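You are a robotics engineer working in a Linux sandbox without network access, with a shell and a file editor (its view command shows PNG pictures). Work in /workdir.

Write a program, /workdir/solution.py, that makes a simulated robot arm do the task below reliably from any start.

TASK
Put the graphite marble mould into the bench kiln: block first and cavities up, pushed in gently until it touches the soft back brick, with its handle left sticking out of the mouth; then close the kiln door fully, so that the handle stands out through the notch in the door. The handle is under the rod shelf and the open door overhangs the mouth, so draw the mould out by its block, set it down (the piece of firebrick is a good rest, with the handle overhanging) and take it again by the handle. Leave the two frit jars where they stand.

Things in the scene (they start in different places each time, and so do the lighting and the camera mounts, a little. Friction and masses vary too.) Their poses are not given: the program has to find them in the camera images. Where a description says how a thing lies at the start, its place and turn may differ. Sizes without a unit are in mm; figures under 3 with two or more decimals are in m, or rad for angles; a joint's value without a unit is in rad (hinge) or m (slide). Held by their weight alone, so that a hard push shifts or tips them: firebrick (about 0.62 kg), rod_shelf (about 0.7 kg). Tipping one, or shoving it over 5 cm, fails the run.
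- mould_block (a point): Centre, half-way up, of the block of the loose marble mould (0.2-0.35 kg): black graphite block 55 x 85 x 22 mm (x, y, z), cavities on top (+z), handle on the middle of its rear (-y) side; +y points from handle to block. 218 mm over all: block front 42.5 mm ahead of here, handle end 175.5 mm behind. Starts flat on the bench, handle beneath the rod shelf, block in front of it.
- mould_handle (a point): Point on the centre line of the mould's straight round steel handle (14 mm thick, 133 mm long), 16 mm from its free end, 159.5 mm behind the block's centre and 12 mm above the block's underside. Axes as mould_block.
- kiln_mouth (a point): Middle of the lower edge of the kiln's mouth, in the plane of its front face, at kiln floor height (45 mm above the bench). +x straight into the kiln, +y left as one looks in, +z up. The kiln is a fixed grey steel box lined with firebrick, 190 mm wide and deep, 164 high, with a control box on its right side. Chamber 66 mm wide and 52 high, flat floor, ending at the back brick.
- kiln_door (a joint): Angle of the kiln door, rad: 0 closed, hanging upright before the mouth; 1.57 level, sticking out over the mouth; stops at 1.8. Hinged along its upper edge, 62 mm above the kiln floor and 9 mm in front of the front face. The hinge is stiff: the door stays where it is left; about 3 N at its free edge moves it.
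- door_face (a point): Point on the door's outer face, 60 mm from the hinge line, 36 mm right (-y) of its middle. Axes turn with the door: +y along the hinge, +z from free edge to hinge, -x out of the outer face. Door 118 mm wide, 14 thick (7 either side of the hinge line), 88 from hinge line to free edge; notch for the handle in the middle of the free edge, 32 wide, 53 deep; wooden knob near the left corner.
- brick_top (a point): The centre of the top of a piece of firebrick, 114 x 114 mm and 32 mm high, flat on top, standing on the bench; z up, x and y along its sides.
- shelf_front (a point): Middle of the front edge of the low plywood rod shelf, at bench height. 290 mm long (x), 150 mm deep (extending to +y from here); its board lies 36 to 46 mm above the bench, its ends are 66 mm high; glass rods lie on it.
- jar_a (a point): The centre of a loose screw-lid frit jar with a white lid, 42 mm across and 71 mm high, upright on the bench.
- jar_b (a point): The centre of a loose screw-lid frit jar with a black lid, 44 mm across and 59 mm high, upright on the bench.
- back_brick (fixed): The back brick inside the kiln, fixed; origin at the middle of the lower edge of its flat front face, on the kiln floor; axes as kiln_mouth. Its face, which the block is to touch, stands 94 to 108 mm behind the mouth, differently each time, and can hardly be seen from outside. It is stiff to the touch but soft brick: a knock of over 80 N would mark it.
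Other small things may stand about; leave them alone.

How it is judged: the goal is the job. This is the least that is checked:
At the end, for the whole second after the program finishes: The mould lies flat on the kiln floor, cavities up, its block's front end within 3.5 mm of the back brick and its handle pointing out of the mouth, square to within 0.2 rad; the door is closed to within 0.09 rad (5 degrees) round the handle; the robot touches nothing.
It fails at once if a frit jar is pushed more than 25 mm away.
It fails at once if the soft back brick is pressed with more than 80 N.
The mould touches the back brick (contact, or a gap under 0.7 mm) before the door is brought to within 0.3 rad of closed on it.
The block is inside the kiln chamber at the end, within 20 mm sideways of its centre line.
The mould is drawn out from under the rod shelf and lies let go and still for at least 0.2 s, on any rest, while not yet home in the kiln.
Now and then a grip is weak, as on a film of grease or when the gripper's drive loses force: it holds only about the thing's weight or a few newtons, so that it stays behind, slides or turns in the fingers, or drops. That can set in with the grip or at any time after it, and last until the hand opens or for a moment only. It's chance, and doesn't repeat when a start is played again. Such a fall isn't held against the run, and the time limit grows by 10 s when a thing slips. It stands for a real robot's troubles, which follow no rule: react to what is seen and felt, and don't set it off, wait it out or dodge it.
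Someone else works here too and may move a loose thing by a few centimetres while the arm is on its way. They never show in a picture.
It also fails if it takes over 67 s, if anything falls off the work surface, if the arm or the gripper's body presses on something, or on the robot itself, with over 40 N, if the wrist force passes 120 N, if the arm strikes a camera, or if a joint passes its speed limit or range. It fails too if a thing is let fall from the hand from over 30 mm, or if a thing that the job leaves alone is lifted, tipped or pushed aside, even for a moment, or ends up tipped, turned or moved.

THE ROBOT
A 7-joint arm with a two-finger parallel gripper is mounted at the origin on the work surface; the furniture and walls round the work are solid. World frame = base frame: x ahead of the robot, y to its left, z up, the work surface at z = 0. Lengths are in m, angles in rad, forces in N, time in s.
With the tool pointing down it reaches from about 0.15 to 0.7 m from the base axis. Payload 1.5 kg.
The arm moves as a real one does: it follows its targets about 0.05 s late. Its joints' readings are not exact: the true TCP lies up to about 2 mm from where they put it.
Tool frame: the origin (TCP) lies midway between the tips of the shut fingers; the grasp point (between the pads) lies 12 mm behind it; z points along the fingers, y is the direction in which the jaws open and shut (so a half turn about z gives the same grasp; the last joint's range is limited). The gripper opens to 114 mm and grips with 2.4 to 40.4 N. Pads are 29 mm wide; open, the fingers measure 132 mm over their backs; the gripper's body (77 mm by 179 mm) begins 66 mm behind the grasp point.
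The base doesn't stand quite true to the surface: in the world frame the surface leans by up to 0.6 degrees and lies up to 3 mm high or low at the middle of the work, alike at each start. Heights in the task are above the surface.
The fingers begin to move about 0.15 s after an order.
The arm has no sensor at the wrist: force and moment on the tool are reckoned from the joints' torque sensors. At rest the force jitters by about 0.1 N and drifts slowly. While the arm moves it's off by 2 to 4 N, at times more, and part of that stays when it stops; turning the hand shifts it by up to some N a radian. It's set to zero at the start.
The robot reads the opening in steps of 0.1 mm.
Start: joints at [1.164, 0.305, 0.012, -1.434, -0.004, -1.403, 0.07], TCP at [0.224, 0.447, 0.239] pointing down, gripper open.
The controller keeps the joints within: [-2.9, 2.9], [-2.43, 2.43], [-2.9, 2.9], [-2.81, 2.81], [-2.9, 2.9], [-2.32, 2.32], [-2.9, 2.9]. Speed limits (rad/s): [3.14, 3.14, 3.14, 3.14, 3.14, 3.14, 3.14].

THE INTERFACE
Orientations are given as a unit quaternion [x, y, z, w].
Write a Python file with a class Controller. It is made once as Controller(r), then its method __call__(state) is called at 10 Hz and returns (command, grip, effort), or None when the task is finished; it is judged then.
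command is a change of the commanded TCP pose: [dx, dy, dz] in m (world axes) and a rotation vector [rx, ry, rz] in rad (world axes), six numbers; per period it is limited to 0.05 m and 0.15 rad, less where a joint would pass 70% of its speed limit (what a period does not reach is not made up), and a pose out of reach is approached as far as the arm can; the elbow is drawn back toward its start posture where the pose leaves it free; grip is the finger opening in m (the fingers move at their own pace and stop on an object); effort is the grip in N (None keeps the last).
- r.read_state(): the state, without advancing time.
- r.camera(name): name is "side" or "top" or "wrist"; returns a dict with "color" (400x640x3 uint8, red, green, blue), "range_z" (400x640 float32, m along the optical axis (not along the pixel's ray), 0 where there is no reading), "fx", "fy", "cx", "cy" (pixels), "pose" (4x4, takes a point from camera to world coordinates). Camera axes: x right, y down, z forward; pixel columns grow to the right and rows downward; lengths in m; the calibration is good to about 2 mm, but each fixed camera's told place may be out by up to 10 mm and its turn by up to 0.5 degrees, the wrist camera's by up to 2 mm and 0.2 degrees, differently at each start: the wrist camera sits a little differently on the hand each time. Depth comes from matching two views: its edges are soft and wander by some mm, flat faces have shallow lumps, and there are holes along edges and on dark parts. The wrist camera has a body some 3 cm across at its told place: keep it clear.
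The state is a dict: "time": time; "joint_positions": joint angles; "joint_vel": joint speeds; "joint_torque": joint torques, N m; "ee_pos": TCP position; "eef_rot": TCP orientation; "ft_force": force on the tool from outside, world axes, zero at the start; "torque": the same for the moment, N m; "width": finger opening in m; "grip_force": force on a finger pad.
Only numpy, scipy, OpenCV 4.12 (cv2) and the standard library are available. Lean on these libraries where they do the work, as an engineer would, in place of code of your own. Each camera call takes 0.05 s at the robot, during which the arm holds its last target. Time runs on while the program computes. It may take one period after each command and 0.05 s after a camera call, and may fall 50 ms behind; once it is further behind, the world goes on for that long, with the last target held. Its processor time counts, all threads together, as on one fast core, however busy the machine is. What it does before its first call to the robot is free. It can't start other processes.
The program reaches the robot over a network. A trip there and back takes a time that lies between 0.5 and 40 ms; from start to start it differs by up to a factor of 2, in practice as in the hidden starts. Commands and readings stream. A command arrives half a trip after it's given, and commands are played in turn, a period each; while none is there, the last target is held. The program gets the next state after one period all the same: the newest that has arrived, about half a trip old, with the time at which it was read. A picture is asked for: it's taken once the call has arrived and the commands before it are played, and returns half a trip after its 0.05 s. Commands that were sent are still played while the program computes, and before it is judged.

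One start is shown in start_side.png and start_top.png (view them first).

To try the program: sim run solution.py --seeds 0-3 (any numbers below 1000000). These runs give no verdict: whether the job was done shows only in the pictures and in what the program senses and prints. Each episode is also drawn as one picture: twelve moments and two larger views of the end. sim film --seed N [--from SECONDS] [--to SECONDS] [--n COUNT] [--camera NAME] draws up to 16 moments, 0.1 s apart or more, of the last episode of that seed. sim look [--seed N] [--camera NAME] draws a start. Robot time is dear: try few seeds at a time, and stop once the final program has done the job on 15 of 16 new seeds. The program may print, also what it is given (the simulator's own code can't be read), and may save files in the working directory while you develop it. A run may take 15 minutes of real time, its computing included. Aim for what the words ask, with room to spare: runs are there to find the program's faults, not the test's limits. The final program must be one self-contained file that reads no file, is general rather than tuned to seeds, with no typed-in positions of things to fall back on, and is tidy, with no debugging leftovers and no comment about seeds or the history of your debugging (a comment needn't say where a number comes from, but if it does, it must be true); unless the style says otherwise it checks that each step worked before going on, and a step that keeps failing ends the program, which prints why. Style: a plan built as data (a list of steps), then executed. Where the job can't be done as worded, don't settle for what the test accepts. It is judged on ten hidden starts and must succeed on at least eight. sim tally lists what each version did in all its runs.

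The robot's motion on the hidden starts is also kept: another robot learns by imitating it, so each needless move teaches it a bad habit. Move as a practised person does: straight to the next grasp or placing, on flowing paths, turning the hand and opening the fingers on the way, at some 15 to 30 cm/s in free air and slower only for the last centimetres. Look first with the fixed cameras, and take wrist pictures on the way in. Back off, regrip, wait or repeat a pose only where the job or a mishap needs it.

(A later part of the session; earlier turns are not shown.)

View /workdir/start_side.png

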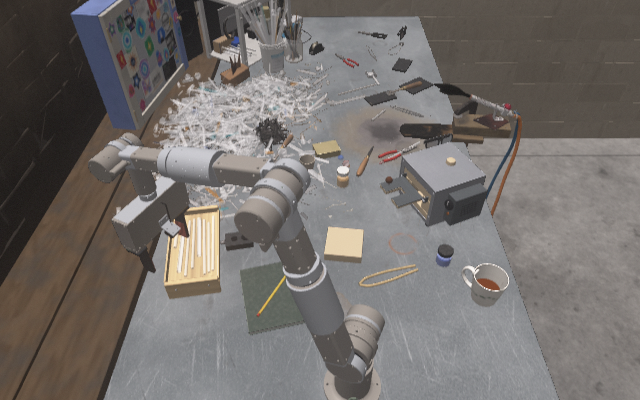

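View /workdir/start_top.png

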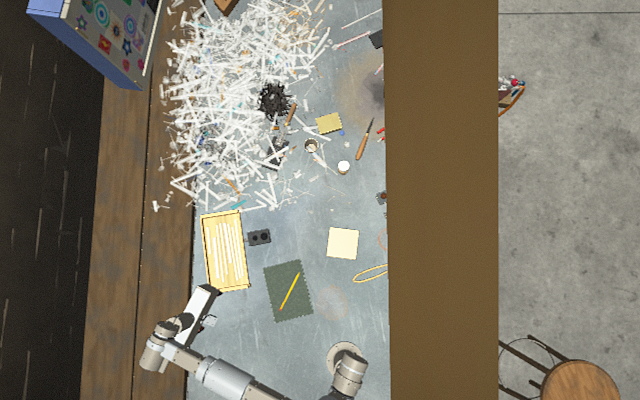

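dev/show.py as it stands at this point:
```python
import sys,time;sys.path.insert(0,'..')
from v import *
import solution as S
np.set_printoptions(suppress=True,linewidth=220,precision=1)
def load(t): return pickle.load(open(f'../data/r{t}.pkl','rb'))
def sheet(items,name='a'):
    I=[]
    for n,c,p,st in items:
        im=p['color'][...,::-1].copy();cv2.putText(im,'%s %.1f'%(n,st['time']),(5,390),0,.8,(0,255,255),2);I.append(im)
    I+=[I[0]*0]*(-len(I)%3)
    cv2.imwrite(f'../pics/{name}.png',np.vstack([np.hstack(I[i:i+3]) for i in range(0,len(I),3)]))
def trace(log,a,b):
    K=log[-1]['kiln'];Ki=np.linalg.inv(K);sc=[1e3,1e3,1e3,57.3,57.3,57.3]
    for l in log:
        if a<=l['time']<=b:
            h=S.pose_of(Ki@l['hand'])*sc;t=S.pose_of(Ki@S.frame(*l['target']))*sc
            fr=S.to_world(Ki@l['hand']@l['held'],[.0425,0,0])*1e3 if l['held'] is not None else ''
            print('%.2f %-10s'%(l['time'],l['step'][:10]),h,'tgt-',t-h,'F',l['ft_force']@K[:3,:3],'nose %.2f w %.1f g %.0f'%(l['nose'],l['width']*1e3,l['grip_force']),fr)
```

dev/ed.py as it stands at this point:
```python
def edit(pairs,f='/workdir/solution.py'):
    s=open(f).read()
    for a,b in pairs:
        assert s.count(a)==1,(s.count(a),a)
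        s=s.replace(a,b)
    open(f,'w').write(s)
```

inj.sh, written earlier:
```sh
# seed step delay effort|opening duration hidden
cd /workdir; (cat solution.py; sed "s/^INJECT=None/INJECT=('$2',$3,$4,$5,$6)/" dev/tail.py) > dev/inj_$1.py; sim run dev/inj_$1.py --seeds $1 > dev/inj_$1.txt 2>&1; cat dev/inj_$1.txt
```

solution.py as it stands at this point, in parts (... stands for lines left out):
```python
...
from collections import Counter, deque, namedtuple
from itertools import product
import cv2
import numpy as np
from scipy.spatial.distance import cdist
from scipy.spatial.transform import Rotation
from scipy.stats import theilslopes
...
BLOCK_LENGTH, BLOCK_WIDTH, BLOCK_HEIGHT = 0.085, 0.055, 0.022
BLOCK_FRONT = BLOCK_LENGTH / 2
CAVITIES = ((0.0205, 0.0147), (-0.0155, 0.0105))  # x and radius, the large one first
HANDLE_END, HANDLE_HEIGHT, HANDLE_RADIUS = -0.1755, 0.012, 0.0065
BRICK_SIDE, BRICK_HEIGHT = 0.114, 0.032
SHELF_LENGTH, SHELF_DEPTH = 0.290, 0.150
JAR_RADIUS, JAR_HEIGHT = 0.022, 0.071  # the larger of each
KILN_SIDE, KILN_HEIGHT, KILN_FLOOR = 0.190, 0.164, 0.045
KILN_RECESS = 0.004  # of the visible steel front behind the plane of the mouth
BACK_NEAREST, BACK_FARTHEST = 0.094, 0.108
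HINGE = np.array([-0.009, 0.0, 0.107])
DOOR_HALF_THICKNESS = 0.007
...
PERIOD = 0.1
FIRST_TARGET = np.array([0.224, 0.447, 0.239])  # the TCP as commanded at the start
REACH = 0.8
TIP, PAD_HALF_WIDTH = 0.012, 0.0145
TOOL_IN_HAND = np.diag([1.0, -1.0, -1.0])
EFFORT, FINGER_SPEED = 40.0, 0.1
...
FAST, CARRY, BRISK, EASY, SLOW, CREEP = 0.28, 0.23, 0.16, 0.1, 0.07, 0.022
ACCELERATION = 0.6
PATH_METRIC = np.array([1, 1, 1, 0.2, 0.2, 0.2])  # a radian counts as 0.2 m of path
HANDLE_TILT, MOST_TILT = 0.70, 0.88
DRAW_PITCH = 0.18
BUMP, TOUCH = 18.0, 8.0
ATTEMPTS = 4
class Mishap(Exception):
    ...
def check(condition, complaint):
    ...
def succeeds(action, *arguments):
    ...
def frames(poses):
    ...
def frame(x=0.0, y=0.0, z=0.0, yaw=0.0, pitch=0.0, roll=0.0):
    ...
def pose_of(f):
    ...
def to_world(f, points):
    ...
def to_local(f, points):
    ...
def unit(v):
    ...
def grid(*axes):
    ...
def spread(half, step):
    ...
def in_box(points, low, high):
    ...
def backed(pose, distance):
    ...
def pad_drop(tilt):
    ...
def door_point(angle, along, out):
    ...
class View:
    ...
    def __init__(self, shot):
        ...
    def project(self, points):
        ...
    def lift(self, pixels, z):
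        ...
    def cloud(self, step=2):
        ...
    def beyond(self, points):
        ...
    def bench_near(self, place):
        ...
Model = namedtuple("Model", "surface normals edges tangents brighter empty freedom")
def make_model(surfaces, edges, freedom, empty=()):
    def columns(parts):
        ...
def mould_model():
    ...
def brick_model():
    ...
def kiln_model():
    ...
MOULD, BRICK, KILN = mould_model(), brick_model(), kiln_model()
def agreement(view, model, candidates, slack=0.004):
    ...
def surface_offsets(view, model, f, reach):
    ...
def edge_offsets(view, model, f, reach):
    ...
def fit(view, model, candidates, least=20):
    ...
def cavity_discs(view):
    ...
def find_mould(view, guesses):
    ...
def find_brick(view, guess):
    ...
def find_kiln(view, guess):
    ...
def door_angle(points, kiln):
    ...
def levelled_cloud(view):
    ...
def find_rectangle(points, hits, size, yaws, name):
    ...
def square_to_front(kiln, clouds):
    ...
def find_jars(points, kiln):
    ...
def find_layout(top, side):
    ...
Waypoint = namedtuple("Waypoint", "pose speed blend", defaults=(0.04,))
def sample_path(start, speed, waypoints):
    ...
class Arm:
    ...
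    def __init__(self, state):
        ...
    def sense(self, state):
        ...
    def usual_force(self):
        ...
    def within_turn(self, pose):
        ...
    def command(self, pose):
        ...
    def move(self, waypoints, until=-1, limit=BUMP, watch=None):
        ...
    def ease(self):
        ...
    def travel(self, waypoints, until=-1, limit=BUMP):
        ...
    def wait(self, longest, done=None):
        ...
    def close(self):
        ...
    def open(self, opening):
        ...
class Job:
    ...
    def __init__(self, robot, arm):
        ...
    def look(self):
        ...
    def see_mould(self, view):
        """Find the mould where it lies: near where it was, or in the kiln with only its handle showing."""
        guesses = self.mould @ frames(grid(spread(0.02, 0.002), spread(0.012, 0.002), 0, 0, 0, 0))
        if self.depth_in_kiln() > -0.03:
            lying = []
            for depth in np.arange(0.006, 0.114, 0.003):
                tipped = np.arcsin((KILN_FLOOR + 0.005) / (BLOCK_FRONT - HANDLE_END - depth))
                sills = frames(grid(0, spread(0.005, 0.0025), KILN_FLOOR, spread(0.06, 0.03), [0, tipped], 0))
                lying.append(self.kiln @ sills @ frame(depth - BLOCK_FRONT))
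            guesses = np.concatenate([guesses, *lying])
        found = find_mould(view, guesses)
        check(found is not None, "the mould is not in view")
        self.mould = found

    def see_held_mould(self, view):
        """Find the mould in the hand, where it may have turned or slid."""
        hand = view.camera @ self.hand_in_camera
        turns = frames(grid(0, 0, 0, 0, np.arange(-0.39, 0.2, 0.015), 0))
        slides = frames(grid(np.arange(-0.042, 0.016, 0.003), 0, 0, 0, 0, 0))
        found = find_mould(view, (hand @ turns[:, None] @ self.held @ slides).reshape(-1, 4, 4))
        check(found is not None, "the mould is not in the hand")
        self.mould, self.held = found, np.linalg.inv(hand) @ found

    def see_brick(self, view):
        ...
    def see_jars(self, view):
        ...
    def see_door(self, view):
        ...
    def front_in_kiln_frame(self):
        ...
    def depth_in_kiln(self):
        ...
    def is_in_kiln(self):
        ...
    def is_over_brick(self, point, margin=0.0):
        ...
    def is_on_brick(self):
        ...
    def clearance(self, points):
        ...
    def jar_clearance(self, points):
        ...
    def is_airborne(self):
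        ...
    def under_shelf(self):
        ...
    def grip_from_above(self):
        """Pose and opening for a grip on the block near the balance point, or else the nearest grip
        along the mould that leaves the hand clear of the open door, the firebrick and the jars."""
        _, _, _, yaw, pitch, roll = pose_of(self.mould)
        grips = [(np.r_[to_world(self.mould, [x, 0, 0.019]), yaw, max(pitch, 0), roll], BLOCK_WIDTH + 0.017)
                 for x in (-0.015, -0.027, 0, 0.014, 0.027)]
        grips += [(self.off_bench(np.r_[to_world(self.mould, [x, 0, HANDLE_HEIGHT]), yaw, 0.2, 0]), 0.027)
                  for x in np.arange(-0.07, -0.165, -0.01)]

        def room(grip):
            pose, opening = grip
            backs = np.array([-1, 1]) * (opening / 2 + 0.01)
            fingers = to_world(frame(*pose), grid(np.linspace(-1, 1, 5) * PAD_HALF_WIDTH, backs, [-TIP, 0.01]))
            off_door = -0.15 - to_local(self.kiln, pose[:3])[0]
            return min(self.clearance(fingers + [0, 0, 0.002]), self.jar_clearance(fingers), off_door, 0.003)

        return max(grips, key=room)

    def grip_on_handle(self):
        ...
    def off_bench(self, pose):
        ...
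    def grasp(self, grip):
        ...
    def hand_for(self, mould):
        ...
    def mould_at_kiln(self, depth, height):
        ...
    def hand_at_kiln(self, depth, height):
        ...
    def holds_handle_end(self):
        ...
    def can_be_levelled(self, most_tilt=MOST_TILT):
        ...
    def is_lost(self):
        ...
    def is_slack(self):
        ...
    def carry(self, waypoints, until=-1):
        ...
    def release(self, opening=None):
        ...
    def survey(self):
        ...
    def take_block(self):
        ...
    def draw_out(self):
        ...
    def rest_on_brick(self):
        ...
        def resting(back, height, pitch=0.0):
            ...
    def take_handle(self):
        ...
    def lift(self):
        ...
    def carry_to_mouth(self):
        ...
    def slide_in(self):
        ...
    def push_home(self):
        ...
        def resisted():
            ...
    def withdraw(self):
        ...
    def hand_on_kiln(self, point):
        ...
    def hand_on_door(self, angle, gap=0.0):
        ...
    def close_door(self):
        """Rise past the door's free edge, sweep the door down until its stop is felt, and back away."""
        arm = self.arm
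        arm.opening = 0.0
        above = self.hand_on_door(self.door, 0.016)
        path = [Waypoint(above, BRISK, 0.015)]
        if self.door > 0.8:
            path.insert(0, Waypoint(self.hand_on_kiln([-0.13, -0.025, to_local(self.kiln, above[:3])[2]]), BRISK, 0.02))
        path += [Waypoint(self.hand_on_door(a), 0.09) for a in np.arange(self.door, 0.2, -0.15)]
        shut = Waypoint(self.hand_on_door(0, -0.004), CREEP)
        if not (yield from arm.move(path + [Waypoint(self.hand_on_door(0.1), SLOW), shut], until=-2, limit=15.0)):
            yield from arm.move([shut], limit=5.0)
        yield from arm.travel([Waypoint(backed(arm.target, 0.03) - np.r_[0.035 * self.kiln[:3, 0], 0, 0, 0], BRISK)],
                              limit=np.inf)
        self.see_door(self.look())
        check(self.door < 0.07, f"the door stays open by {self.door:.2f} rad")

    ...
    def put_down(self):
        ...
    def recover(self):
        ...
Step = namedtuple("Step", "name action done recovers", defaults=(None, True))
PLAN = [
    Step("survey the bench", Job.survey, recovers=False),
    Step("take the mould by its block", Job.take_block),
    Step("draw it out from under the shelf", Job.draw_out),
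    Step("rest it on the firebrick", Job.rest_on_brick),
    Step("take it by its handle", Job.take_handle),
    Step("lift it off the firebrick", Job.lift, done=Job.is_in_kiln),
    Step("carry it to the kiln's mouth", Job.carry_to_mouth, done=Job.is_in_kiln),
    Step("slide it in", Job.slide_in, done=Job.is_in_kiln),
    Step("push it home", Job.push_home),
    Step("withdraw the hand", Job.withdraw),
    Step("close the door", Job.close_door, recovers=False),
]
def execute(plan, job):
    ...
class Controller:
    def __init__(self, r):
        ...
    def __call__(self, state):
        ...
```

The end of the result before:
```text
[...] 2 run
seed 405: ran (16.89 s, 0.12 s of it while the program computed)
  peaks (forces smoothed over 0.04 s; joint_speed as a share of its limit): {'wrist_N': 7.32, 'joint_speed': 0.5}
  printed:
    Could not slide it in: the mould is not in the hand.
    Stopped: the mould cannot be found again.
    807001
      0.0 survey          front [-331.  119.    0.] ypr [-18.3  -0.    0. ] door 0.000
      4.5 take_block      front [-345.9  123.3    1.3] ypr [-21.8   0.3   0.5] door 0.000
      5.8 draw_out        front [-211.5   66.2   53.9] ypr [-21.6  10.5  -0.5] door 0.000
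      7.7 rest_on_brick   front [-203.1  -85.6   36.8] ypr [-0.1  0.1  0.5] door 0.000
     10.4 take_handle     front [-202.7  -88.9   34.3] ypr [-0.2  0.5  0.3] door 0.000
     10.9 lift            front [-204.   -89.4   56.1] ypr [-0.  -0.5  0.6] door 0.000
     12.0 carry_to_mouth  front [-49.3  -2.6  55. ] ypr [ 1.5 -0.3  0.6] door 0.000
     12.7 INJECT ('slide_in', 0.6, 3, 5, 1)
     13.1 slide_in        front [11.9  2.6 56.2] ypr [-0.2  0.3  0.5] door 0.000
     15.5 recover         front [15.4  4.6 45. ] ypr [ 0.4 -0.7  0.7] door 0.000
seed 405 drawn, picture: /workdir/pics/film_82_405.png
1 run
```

```bash
cd /workdir/dev && python3 -c "
from show import *
log,pics=load('608823');trace(log,6.6,7.8)
last=None
for l in log:
    if l['brick'] is not None and (last is None or not np.allclose(last,l['brick'])):
        last=l['brick'];print(l['time'],l['step'],S.pose_of(last)*[1e3,1e3,1e3,57.3,57.3,57.3],'kiln z',log[-1]['kiln'][2,3]*1e3)
print();log,pics=load('053991');trace(log,17.4,19.3)
print();log,pics=load('807001');trace(log,12.5,14.6);sheet(pics[-3:])
for st,n,p,_ in pics[-3:]: print([((S.to_local(log[-1]['kiln'],c)*1e3).round(),round(r*1e3,1)) for c,r in S.cavity_discs(S.View(p))])
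" | cut -c1-400
```

View /workdir/pics/a.png

```text
6.65 rest_on_br [-194.3 -122.4   59.5    0.4    1.4   -0.6] tgt- [13.5 -5.2 -4.1 -0.1 -0.8 -0.2] F [-3.3  2.8 -2.4] nose 0.00 w 54.9 g 40 [-137.2 -123.    45.3]
6.75 rest_on_br [-184.2 -125.8   58.    -0.1    0.9   -0.6] tgt- [ 5.2 -2.4 -7.   0.3 -0.5 -0.2] F [-1.6  1.3 -3.7] nose 0.00 w 54.9 g 40 [-127.2 -126.8   43.2]
6.85 rest_on_br [-178.8 -126.9   56.     0.     0.6   -0.4] tgt- [-0.1 -1.3 -8.5  0.2 -0.2 -0.4] F [ 0.6  0.6 -2.2] nose 0.00 w 54.9 g 40 [-121.9 -127.8   41. ]
6.95 rest_on_br [-178.8 -127.4   51.3    0.1    0.4   -0.5] tgt- [-0.2 -0.8 -6.3  0.2  0.  -0.3] F [-1.8  0.8 -1.9] nose 0.00 w 54.9 g 40 [-121.9 -128.3   36.1]
7.05 rest_on_br [-179.8 -127.4   47.3    0.1    0.3   -0.6] tgt- [ 0.9 -0.8 -2.3  0.1  0.1 -0.2] F [-2.6  1.3 -1.5] nose 0.00 w 54.9 g 40 
7.15 rest_on_br [-179.7 -127.3   46.1    0.5    0.4   -0.6] tgt- [ 0.8 -0.9 -1.1 -0.3  0.1 -0.1] F [-2.5  0.7  1.9] nose 0.00 w 54.9 g 40 
7.25 rest_on_br [-179.6 -127.3   45.9    0.4    0.4   -0.7] tgt- [ 0.7 -0.9 -0.8 -0.2 -0.  -0.1] F [-0.6  1.5  1.1] nose 0.00 w 56.1 g 0 
7.35 take_handl [-179.5 -127.1   45.2    0.2    0.5   -0.6] tgt- [ 0.6 -1.1  2.8  0.  -0.  -0.2] F [-0.4  2.2  1.8] nose 0.00 w 65.3 g 0 
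7.45 take_handl [-179.3 -131.3   45.7    0.3    0.3   -1.4] tgt- [ 0.4  3.1 11.1 -0.1  0.1  0.6] F [-3.  -2.6 10.3] nose 0.00 w 74.7 g 5 
7.55 take_handl [-178.9 -130.1   47.     0.1    0.4   -1.1] tgt- [-0.5  1.8 22.2  0.2  0.2  0.3] F [-2.2  0.9 -1.8] nose 0.00 w 76.6 g 0 
7.65 take_handl [-179.1 -131.6   56.6   -0.2    0.4   -1.4] tgt- [-3.8  3.3 20.   0.4  1.   0.6] F [-1.7  1.3 -2. ] nose 0.00 w 76.8 g 0 
7.75 take_handl [-178.8 -129.9   69.3   -0.2    0.9   -1. ] tgt- [-11.2   1.6  10.4   0.4   2.1   0.3] F [-1.6  0.6  0. ] nose 0.00 w 76.9 g 0 
0.0 take_block [482.9 -18.3  32.    6.9  -0.    0. ] kiln z 0.42317584827709165
6.2833 rest_on_brick [480.6 -23.5  28.8   7.9   0.   -0. ] kiln z 0.42317584827709165
8.95 take_handle [481.2 -26.1  30.8   7.8  -0.   -0. ] kiln z 0.42317584827709165

17.42 close_door [-72.4 -35.9 144.3  -0.5  40.2   0.4] tgt- [ -4.8  -1.1 -15.1   0.5  -0.   -0.4] F [3.9 1.5 2.2] nose 0.00 w 0.4 g 0 
17.52 close_door [-74.3 -36.1 135.8  -0.2  40.3   0.2] tgt- [ -3.7  -0.9 -15.3   0.2  -0.1  -0.2] F [4.9 2.3 4.3] nose 0.00 w 0.4 g 1 
17.62 close_door [-75.6 -36.2 127.2  -0.6  40.3   0.5] tgt- [ -2.1  -0.8 -15.5   0.6  -0.2  -0.5] F [6.3 1.6 3.8] nose 0.00 w 0.4 g 1 
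17.72 close_door [-76.4 -36.3 118.   -0.4  40.3   0.3] tgt- [  0.3  -0.7 -15.    0.4  -0.1  -0.3] F [7.1 0.8 4.3] nose 0.00 w 0.4 g 1 
17.82 close_door [-76.2 -36.5 108.6  -0.3  40.2   0.2] tgt- [  3.   -0.5 -14.    0.3  -0.1  -0.2] F [5.2 1.9 4.3] nose 0.00 w 0.4 g 1 
17.92 close_door [-75.1 -36.5  99.7  -0.2  40.2   0.1] tgt- [  5.7  -0.5 -12.9   0.2  -0.   -0.1] F [5.5 0.5 3.1] nose 0.00 w 0.4 g 1 
18.02 close_door [-72.6 -36.4  91.1   0.   40.1   0. ] tgt- [  7.9  -0.6 -11.8  -0.   -0.   -0. ] F [3.8 0.2 4.2] nose 0.00 w 0.4 g 1 
18.12 close_door [-68.5 -36.2  83.3   0.5  40.1  -0.3] tgt- [  9.4  -0.8 -10.8  -0.5  -0.    0.3] F [4.8 0.9 3.8] nose 0.00 w 0.4 g 1 
18.22 close_door [-63.9 -36.1  76.5   0.2  40.2  -0.1] tgt- [ 11.2  -0.9 -10.   -0.2  -0.1   0.1] F [3.8 1.7 6.2] nose 0.00 w 0.4 g 2 
18.32 close_door [-59.4 -36.   69.3   0.3  40.1  -0.1] tgt- [13.8 -1.  -7.9 -0.3  0.   0.1] F [ 3.6 -0.2  6.8] nose 0.00 w 0.4 g 2 
18.42 close_door [-53.7 -36.   62.6   0.6  40.   -0.3] tgt- [14.  -1.  -4.3 -0.6  0.1  0.3] F [2.  0.4 6.8] nose 0.00 w 0.4 g 2 
18.52 close_door [-47.7 -35.9  57.7   0.7  39.9  -0.3] tgt- [ 9.9 -1.1  0.2 -0.7  0.2  0.3] F [1.9 1.  5.5] nose 0.00 w 0.4 g 2 
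18.62 close_door [-42.7 -35.8  55.6   0.4  39.9  -0.1] tgt- [ 6.8 -1.2  1.8 -0.4  0.2  0.1] F [1.9 0.5 4. ] nose 0.00 w 0.4 g 2 
18.72 close_door [-40.5 -35.8  55.1   0.2  39.9   0. ] tgt- [ 6.4 -1.2  1.8 -0.2  0.2 -0. ] F [0.7 0.5 2.5] nose 0.00 w 0.4 g 2 
18.82 close_door [-38.2 -35.8  54.8   0.1  39.9   0.1] tgt- [ 6.  -1.2  1.8 -0.1  0.2 -0.1] F [1.4 1.5 2.3] nose 0.00 w 0.4 g 2 
18.92 close_door [-36.1 -35.7  54.4   0.1  39.9   0.1] tgt- [0. 0. 0. 0. 0. 0.] F [-4.5  0.1  4.5] nose 0.00 w 0.4 g 5 
19.02 close_door [-36.  -35.6  54.3  -0.5  39.9   0.4] tgt- [-2.5 -0.2  1.2  0.6 -0.  -0.3] F [-7.5 -1.1  7.4] nose 0.00 w 0.4 g 5 
19.12 close_door [-36.3 -35.5  54.4  -0.7  39.9   0.5] tgt- [-8.9 -0.2  3.9  0.7 -0.  -0.4] F [0.6 0.7 3.4] nose 0.00 w 0.4 g 2 
19.22 close_door [-37.3 -36.9  54.9  -0.7  39.9   0.4] tgt- [-19.2   1.2   8.2   0.8  -0.1  -0.3] F [4.1 2.  1.5] nose 0.00 w 0.4 g 0 

12.50 slide_in   [-221.8    0.2   67.1    0.4   40.9   -0.2] tgt- [ 8.8  1.3  1.  -0.3  0.   0.2] F [ 4.   1.  -4.2] nose 0.00 w 13.3 g 40 [-23.9   0.3  56. ]
12.60 slide_in   [-214.7    0.3   67.1   -0.1   40.9   -0. ] tgt- [7.3 1.2 1.  0.2 0.  0. ] F [ 2.8  0.3 -5.4] nose 0.00 w 13.3 g 40 [-16.8  -1.1  55.9]
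12.70 slide_in   [-208.5    0.3   67.5   -0.5   40.9    0.2] tgt- [ 7.3  1.2  0.6  0.6 -0.  -0.2] F [ 2.6 -0.1 -4.2] nose 0.00 w 13.3 g 40 [-10.7  -1.9  56.5]
12.80 slide_in   [-202.2    1.2   69.1   -0.5   41.2    0.3] tgt- [ 7.9  0.2 -1.   0.6 -0.3 -0.3] F [ 3.7 -0.1 -2.1] nose 0.00 w 13.9 g 40 [-4.3 -0.7 59. ]
12.90 slide_in   [-197.7    1.8   68.6   -0.4   41.     0.4] tgt- [10.2 -0.4 -0.6  0.5 -0.1 -0.4] F [ 3.4  2.1 -2.2] nose 0.00 w 13.9 g 40 [ 0.1  0.4 58. ]
13.00 slide_in   [-192.9    2.8   68.    -0.1   40.9    0.3] tgt- [12.2 -1.3 -0.4  0.2 -0.  -0.3] F [ 1.3  1.3 -1.8] nose 0.00 w 13.9 g 40 [ 4.9  2.4 57.1]
13.10 recover    [-185.9    2.5   67.5    0.2   40.8    0.1] tgt- [ 5.2 -1.1  0.1 -0.1  0.1 -0.1] F [-0.9  0.5 -0.8] nose 0.00 w 13.9 g 40 [11.9  2.6 56.2]
13.26 recover    [-184.3    3.5   66.5   -0.1   40.7    0.4] tgt- [ 3.5 -2.   1.1  0.2  0.2 -0.4] F [-3.1  0.5 -2.4] nose 0.00 w 13.9 g 40 [13.5  3.4 54.8]
13.36 recover    [-184.2    3.4   66.6   -0.    40.7    0.4] tgt- [ 3.5 -2.  -1.6  0.1  0.  -0.4] F [-3.6  0.4 -2.8] nose 0.00 w 13.9 g 40 [13.5  3.4 54.8]
13.46 recover    [-184.2    3.8   65.7    0.    40.6    0.4] tgt- [ 3.5 -2.4 -7.   0.1 -0.4 -0.4] F [-2.5  0.6 -1.4] nose 0.00 w 13.9 g 40 [13.6  4.  53.8]
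13.56 recover    [-183.3    4.6   62.5   -0.    40.5    0.5] tgt- [ 2.6 -3.1 -6.5  0.1 -0.3 -0.5] F [-3.  -0.  -0.3] nose 0.00 w 14.0 g 40 [14.4  4.8 49.9]
13.66 recover    [-182.3    4.7   58.5   -0.2   40.2    0.5] tgt- [ 1.6 -3.3 -2.4  0.3 -0.1 -0.5] F [-3.  -0.3 -1.2] nose 0.00 w 14.0 g 40 
13.76 recover    [-182.4    4.6   57.1   -0.2   40.1    0.6] tgt- [ 1.7 -3.2 -1.   0.3 -0.  -0.6] F [-4.9 -0.3  0.8] nose 0.00 w 13.3 g 40 
13.86 recover    [-181.3    5.    57.7    0.1   40.3    0.4] tgt- [ 0.6 -3.5 -1.7 -0.  -0.2 -0.4] F [ 1.8  2.5 -1.8] nose 0.00 w 15.1 g 0 
13.96 recover    [-176.5    2.3   57.7   -0.6   40.4    0.4] tgt- [-5.6 -0.9  0.1  0.7 -0.3 -0.4] F [ 3.2  0.4 -2. ] nose 0.00 w 24.6 g 0 
14.06 recover    [-177.2    1.6   57.1   -0.1   40.3    0. ] tgt- [-9.3 -0.1  5.8  0.2 -0.2 -0. ] F [ 2.7  1.8 -2.6] nose 0.00 w 35.6 g 0 
14.16 recover    [-178.5   -0.9   58.5   -0.4   40.4   -0.2] tgt- [-15.1   2.3  12.8   0.5  -0.3   0.2] F [ 4.8  0.5 -2.8] nose 0.00 w 46.5 g 0 
14.26 recover    [-185.1   -2.4   64.    -0.2   40.3   -0.5] tgt- [-15.6   3.8  15.8   0.3  -0.2   0.5] F [ 2.6 -1.2 -3.1] nose 0.00 w 49.6 g 0 
14.36 recover    [-194.1   -1.4   72.8   -0.    40.2   -0.3] tgt- [-10.9   2.8  12.    0.1  -0.1   0.3] F [ 2.2  0.5 -1.2] nose 0.00 w 50.0 g 0 
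14.46 recover    [-202.7    0.7   81.1    0.1   40.2   -0.1] tgt- [-3.8  0.7  5.6  0.  -0.1  0.1] F [ 3.8 -0.3 -1.5] nose 0.00 w 50.0 g 0 
14.56 recover    [-208.     2.4   84.9    0.3   40.1    0.1] tgt- [-1.  -1.   4.6 -0.2  0.  -0.1] F [ 2.7  1.3 -1.4] nose 0.00 w 50.0 g 0 
[(array([-52.,   3.,  36.]), np.float64(10.3)), (array([-17.,  -4.,  28.]), np.float64(9.0)), (array([  33., -275.,   53.]), np.float64(21.0))]
[(array([-60.,   4.,  22.]), np.float64(8.8)), (array([-59.,   3.,  22.]), np.float64(10.7)), (array([  35., -283.,   53.]), np.float64(27.8))]
[(array([-59.,   4.,  21.]), np.float64(8.1)), (array([-59.,   2.,  22.]), np.float64(10.7)), (array([  34., -283.,   54.]), np.float64(25.8))]
```

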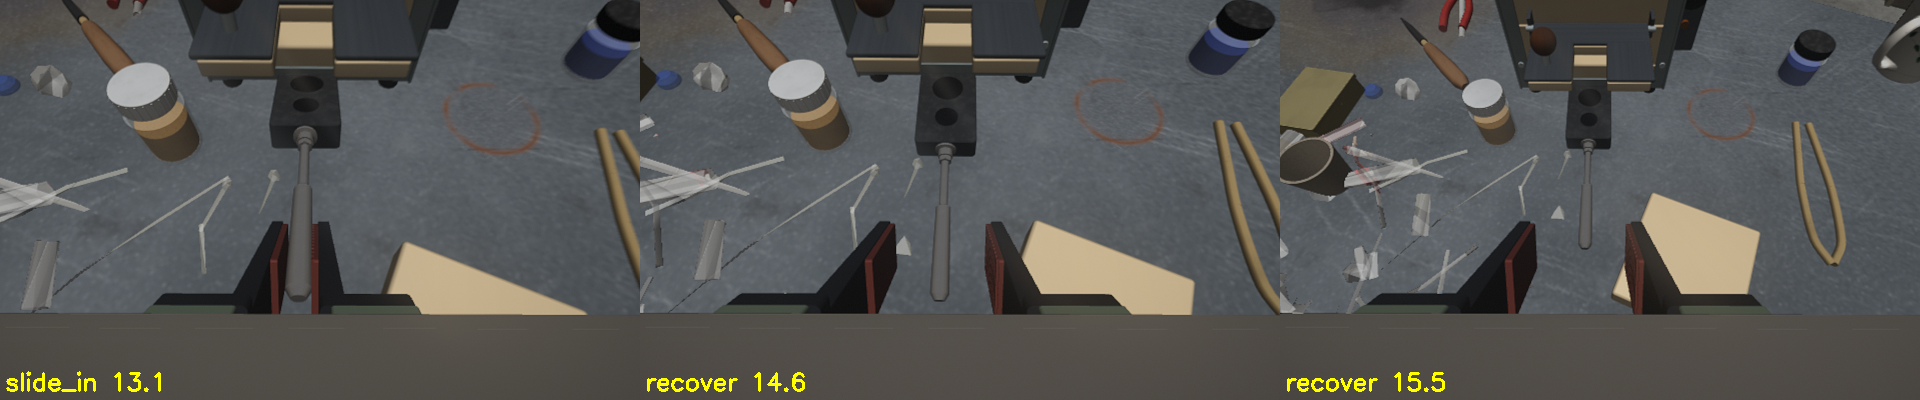

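```bash
cd /workdir/dev && cat > m.py <<'E'
from show import *
import glob
log,pics=load('807001');K=log[-1]['kiln']
hic=np.linalg.inv(pics[2][2]['pose'])@log[0]['hand']
I=[]
for st,n,p,_ in pics[-3:]:
    r=p['color'][40:170,240:380,0];I.append(cv2.resize(np.clip(r.astype(int)*4,0,255).astype(np.uint8),None,fx=4,fy=4,interpolation=0))
cv2.imwrite('../pics/a.png',np.hstack(I))
print(cv2.GaussianBlur(pics[-2][2]['color'][...,0],(3,3),0)[64:135:3,307])
v=S.View(pics[-3][2]);held=[l['held'] for l in log if l['step']=='slide_in'][-1];hand=v.camera@hic
for lo in(-.39,-.6):
    turns=S.frames(S.grid(0,0,0,0,np.arange(lo,.2,.015),0));slides=S.frames(S.grid(np.arange(-.042,.016,.003),0,0,0,0,0))
    C=(hand@turns[:,None]@held@slides).reshape(-1,4,4);s,m=S.agreement(v,S.MOULD,C);i=np.argmax(s-2*m)
    print(s[i],m[i],S.pose_of(np.linalg.inv(K)@C[i])*[1e3,1e3,1e3,57.3,57.3,57.3],S.fit(v,S.MOULD,C) is not None)
for f in sorted(glob.glob('../data/r*.pkl')):
    log=pickle.load(open(f,'rb'))[0]
    try:
        a=[l for l in log if l['step']=='draw_out' and l['held'] is not None];b=[l for l in log if l['step']=='rest_on_brick' and l['held'] is not None]
        h=lambda l:np.linalg.inv(l['held'])[2,3]*1e3
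        r=[i for i,l in enumerate(log) if l['step']=='take_handle'][0]
        print(f[-10:-4],'bench-mould z %.1f'%(a[0]['mould'][2,3]*1e3),'grip height %.1f -> %.1f -> %.1f'%(h(a[0]),h(b[0]),h(b[-1])),'rest hand z %.1f'%(log[r]['hand'][2,3]*1e3),'grasp hand z %.1f'%(a[0]['hand'][2,3]*1e3),'pad',[round(l['grip_force']) for l in log[r:r+3]])
    except Exception as e: pass
E
python3 m.py
```

View /workdir/pics/a.png

```text
[83 43 43 43 39 30 32 34 35 36 34 32 43 43 41 23 22 22 21 21 22 40 40 41]
40 15 [-32.7   3.1  -8.2   0.5 -22.5   0.5] False
41 11 [-35.    3.1 -12.8   0.5 -24.2   0.5] True
011156 bench-mould z 1.4 grip height 14.6 -> 14.4 -> 14.4 rest hand z 47.3 grasp hand z 16.2 pad [0, 0, 0]
012963 bench-mould z 0.3 grip height 14.2 -> 14.1 -> 13.9 rest hand z 47.1 grasp hand z 14.3 pad [0, 0, 0]
015190 bench-mould z 2.0 grip height 14.2 -> 14.1 -> 16.6 rest hand z 48.9 grasp hand z 16.1 pad [0, 0, 0]
053991 bench-mould z 1.5 grip height 15.4 -> 14.9 -> 14.6 rest hand z 48.8 grasp hand z 16.9 pad [0, 0, 0]
079121 bench-mould z 1.5 grip height 14.6 -> 14.4 -> 14.3 rest hand z 47.2 grasp hand z 16.2 pad [0, 0, 0]
094047 bench-mould z 1.3 grip height 13.6 -> 13.4 -> 13.3 rest hand z 47.9 grasp hand z 14.9 pad [0, 0, 0]
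099930 bench-mould z -1.1 grip height 14.3 -> 13.9 -> 13.7 rest hand z 45.4 grasp hand z 13.3 pad [0, 0, 0]
165916 bench-mould z 0.9 grip height 13.4 -> 13.3 -> 13.3 rest hand z 46.9 grasp hand z 14.0 pad [0, 0, 0]
169680 bench-mould z 1.6 grip height 15.2 -> 14.5 -> 14.6 rest hand z 48.1 grasp hand z 16.9 pad [0, 0, 0]
183187 bench-mould z 0.9 grip height 13.6 -> 12.8 -> 12.7 rest hand z 46.5 grasp hand z 14.4 pad [0, 0, 0]
274773 bench-mould z -0.6 grip height 14.0 -> 13.7 -> 16.6 rest hand z 45.2 grasp hand z 13.4 pad [6, 3, 0]
284753 bench-mould z 1.7 grip height 14.6 -> 14.1 -> 14.2 rest hand z 49.1 grasp hand z 16.0 pad [0, 0, 0]
325113 bench-mould z 1.2 grip height 15.2 -> 14.8 -> 14.7 rest hand z 49.1 grasp hand z 16.5 pad [0, 0, 0]
351337 bench-mould z 1.6 grip height 13.7 -> 13.8 -> 13.5 rest hand z 47.4 grasp hand z 15.4 pad [0, 0, 0]
427066 bench-mould z 1.1 grip height 13.6 -> 13.0 -> 12.8 rest hand z 47.4 grasp hand z 14.7 pad [0, 0, 0]
436189 bench-mould z 1.0 grip height 15.0 -> 14.7 -> 14.6 rest hand z 46.7 grasp hand z 16.0 pad [0, 0, 0]
530514 bench-mould z 0.5 grip height 14.9 -> 14.7 -> 14.6 rest hand z 46.1 grasp hand z 15.4 pad [0, 0, 0]
533030 bench-mould z 2.1 grip height 13.7 -> 13.2 -> 16.3 rest hand z 47.6 grasp hand z 15.9 pad [0, 0, 0]
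564833 bench-mould z 0.9 grip height 13.2 -> 13.1 -> 12.9 rest hand z 45.4 grasp hand z 14.2 pad [1, 1, 0]
566133 bench-mould z 0.4 grip height 14.8 -> 14.6 -> 14.5 rest hand z 46.8 grasp hand z 15.3 pad [0, 0, 0]
608823 bench-mould z -1.5 grip height 15.7 -> 15.3 -> 15.2 rest hand z 45.6 grasp hand z 14.4 pad [0, 5, 0]
612952 bench-mould z -0.2 grip height 15.0 -> 14.6 -> 14.7 rest hand z 46.8 grasp hand z 14.8 pad [0, 0, 0]
644381 bench-mould z 0.9 grip height 13.9 -> 13.7 -> 16.7 rest hand z 50.0 grasp hand z 14.8 pad [0, 0, 0]
743032 bench-mould z 0.1 grip height 14.2 -> 16.0 -> 15.9 rest hand z 48.4 grasp hand z 14.3 pad [0, 0, 0]
766968 bench-mould z 1.7 grip height 13.7 -> 13.7 -> 13.6 rest hand z 47.5 grasp hand z 15.5 pad [0, 0, 0]
769362 bench-mould z 0.4 grip height 14.8 -> 14.9 -> 14.9 rest hand z 47.4 grasp hand z 15.1 pad [0, 0, 0]
783291 bench-mould z -0.2 grip height 14.1 -> 13.2 -> 13.0 rest hand z 45.8 grasp hand z 13.7 pad [0, 0, 0]
807001 bench-mould z 1.1 grip height 15.1 -> 14.5 -> 14.4 rest hand z 48.6 grasp hand z 16.1 pad [0, 0, 0]
809035 bench-mould z 1.0 grip height 14.1 -> 13.8 -> 13.6 rest hand z 47.0 grasp hand z 15.2 pad [0, 0, 0]
878074 bench-mould z -1.7 grip height 15.1 -> 14.7 -> 14.6 rest hand z 45.4 grasp hand z 13.4 pad [2, 6, 0]
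894972 bench-mould z -0.9 grip height 14.4 -> 13.8 -> 13.9 rest hand z 45.8 grasp hand z 13.4 pad [0, 0, 0]
945826 bench-mould z 1.1 grip height 14.0 -> 13.7 -> 16.2 rest hand z 46.4 grasp hand z 15.0 pad [0, 0, 0]
```

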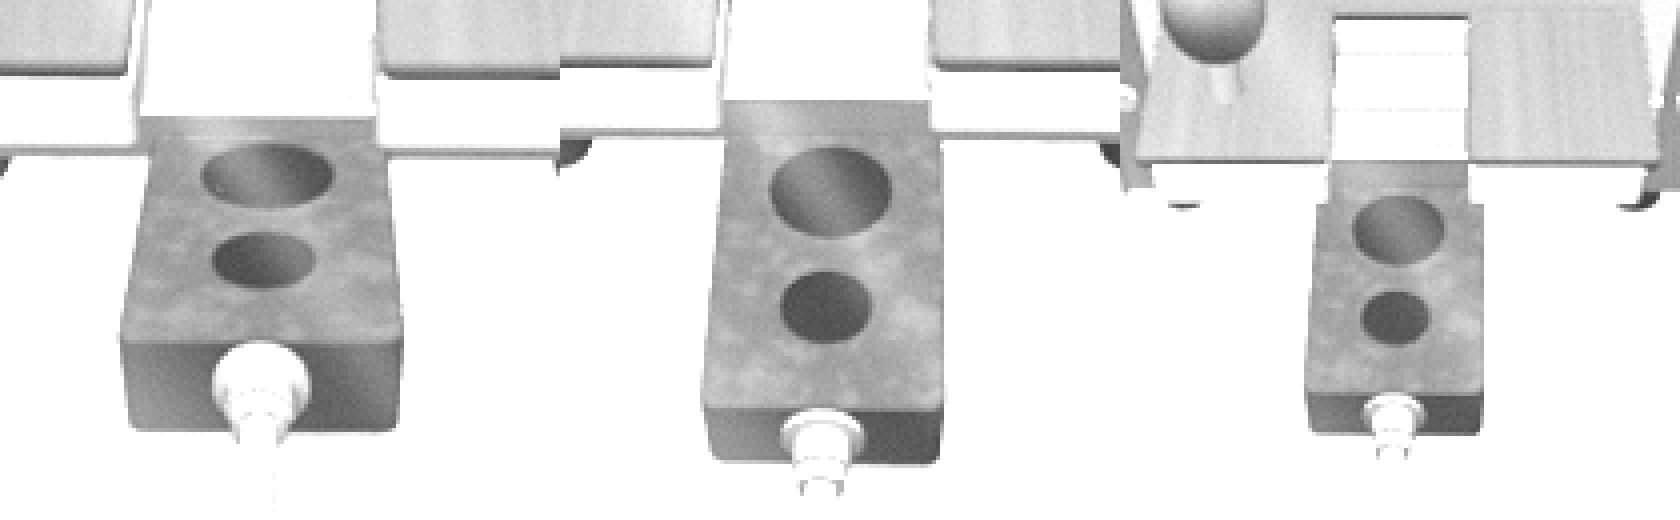

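```bash
cd /workdir/dev && python3 - <<'E'
from ed import edit
edit([
("np.arange(-0.39, 0.2, 0.015)","np.arange(-0.6, 0.2, 0.015)"),
('''        """Find the mould where it lies: near where it was, or in the kiln with only its handle showing."""
''','''        """Find the mould where it lies: near where it was, in the kiln with only its handle showing,
        or fallen flat onto what was beneath it."""
'''),
('''        found = find_mould(view, guesses)
        check(found is not None, "the mould is not in view")
''','''        found = find_mould(view, guesses)
        if found is None:
            x, y, _, yaw, _, _ = pose_of(self.mould)
            grounds = self.bench, self.brick[2, 3]
            fallen = grid(spread(0.048, 0.006), spread(0.028, 0.004), grounds, spread(0.24, 0.06), 0, 0)
            found = fit(view, MOULD, frame(x, y, 0, yaw) @ frames(fallen))
        check(found is not None, "the mould is not in view")
'''),
("[x, 0, 0.019]","[x, 0, 0.0215]"),
("arm.move([shut], limit=5.0)","arm.move([shut], limit=TOUCH)"),
])
E
python3 - <<'E'
from show import *
log,pics=load('608823');trace(log,3.3,4.5)
log,pics=load('807001');K=log[-1]['kiln']
for st,n,p,_ in pics[-2:]:
    j=S.Job(None,None);j.kiln,j.brick,j.mould,j.bench=K,log[-1]['brick'],log[-1]['mould'],.001
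    t=time.process_time();j.see_mould(S.View(p));print(S.pose_of(np.linalg.inv(K)@j.mould)*[1e3,1e3,1e3,57.3,57.3,57.3],time.process_time()-t)
E
cd ..; bash dev/inj.sh 405 slide_in 0.6 3 5 1 | cut -c1-130; sim tally | tail -2
```

```text
3.42 take_block [-506.7  -64.4   71.    -5.3   -0.1    0. ] tgt- [  0.3  -0.3 -20.6   0.5   0.1  -0.2] F [0.7 1.7 1.9] nose 0.00 w 72.0 g 0 
3.52 take_block [-508.9  -64.6   58.1   -4.9   -0.1   -0. ] tgt- [  2.8   0.2 -18.3   0.2   0.1  -0.3] F [-0.5  1.8  0.3] nose 0.00 w 72.0 g 0 
3.62 take_block [-508.2  -65.    45.9   -4.8   -0.    -0.2] tgt- [  2.1   0.5 -13.5   0.    0.   -0.1] F [-1.8  1.6 -0.3] nose 0.00 w 72.0 g 0 
3.72 take_block [-506.3  -64.5   36.1   -4.8   -0.    -0.3] tgt- [  0.3  -0.  -10.1   0.1   0.    0. ] F [-0.6  0.1  1.7] nose 0.00 w 72.0 g 0 
3.82 take_block [-504.2  -63.6   29.3   -5.     0.    -0.3] tgt- [-1.8 -1.  -9.5  0.3 -0.  -0. ] F [-0.4  1.3 -1.1] nose 0.00 w 72.0 g 0 
3.92 take_block [-504.6  -63.6   23.1   -5.    -0.    -0.3] tgt- [-1.4 -0.9 -5.9  0.3  0.  -0. ] F [-1.8  1.   0.2] nose 0.00 w 72.0 g 0 
4.02 take_block [-505.3  -64.1   18.    -5.    -0.    -0.3] tgt- [-0.8 -0.4 -0.7  0.2  0.  -0. ] F [-2.5  2.1  0.3] nose 0.00 w 72.0 g 0 
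4.12 take_block [-505.5  -64.3   16.3   -4.9    0.    -0.3] tgt- [-0.6 -0.3  0.9  0.2 -0.   0. ] F [-2.5  0.1  0.7] nose 0.00 w 72.0 g 0 
4.22 take_block [-505.7  -64.4   15.3   -4.9    0.1   -0.4] tgt- [-0.4 -0.2  1.9  0.2 -0.1  0.1] F [-1.7  1.6  2.2] nose 0.00 w 70.7 g 0 
4.32 take_block [-505.6  -64.8   14.3   -4.9    0.1   -0.5] tgt- [-0.4  0.2  3.   0.1 -0.1  0.2] F [-2.6  2.3  0.4] nose 0.00 w 61.5 g 0 
4.42 draw_out   [-505.6  -64.7   13.9   -4.8    0.1   -0.5] tgt- [ 1.8 -0.1  4.2  0.1  0.2  0.1] F [-0.4  2.8 -1.6] nose 0.00 w 54.9 g 40 [-448.9  -69.6   -2.2]
[-42.8   2.3  -0.2  -0.8   0.2  -0.1] 0.09225521300000006
[-42.8   2.   -0.6  -0.8   0.2   0.3] 0.07751497800000018
seed 405: ran (31.93 s, 0.26 s of it while the program computed)
  peaks (forces smoothed over 0.04 s; joint_speed as a share of its limit): {'wrist_N': 14.63, 'joint_speed': 0.5}
  printed:
    Could not slide it in: the mould is not in the hand.
    Done: block 103 mm into the kiln, door at 0.02 rad.
    807001
      0.0 survey          front [-331.  119.    0.] ypr [-18.3  -0.    0. ] door 0.000
      4.5 take_block      front [-346.1  122.8    1.4] ypr [-21.6   0.4  -0. ] door 0.000
      5.8 draw_out        front [-210.2   66.4   54.1] ypr [-21.7  10.2   0.5] door 0.000
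      7.7 rest_on_brick   front [-203.1  -85.6   36.8] ypr [-0.1  0.1  0.5] door 0.000
     10.4 take_handle     front [-202.4  -88.2   34.3] ypr [-0.2  0.5  0.5] door 0.000
     10.9 lift            front [-203.6  -88.9   55.9] ypr [-0.  -0.6  0.5] door 0.000
     12.1 carry_to_mouth  front [-49.   -3.1  55. ] ypr [ 1.7 -0.3  0.6] door 0.000
     12.7 INJECT ('slide_in', 0.6, 3, 5, 1)
     13.1 slide_in        front [12.1  2.4 56.6] ypr [-0.3  0.3  0.6] door 0.000
     14.6 recover         front [0.2 2.1 0.1] ypr [-1.1  0.2  0.3] door 0.000
     17.0 take_block      front [-0.5  1.8 -1. ] ypr [-1.2 -0.1  0.5] door 0.000
     17.0 draw_out        front [-0.5  1.8 -1. ] ypr [-1.2 -0.1  0.5] door 0.000
     19.4 rest_on_brick   front [-195.6  -97.8   33.6] ypr [-0.  -0.1  0.2] door 0.000
     21.3 take_handle     front [-194.2  -97.5   32.3] ypr [0.1 0.4 0.4] door 0.000
     21.8 lift            front [-195.9  -99.5   54.1] ypr [-0.1 -0.6  0.5] door 0.000
     23.0 carry_to_mouth  front [-55.4   4.1  56.8] ypr [ 0.5 -0.3  0.4] door 0.000
     24.1 slide_in        front [14.2  1.3 56.2] ypr [ 0.3 -0.   0. ] door 0.000
     26.6 push_home       front [102.9   1.5  43.6] ypr [-0.2 -0.1  0.6] door 0.000
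     27.1 withdraw        front [102.9   3.   43.2] ypr [-0.  -0.5  0.5] door 1.636
     30.6 close_door      front [102.9   3.   43.2] ypr [-0.  -0.5  0.5] door 0.023
seed 405 drawn, picture: /workdir/pics/film_83_405.png
1 run
version 25, dev/inj_405.py: 1 runs, on seeds 405; peak wrist force 15 N, highest fall 12 mm, largest shift of a thing to be left alone 0 mm
The program as it stands hasn't run.
```

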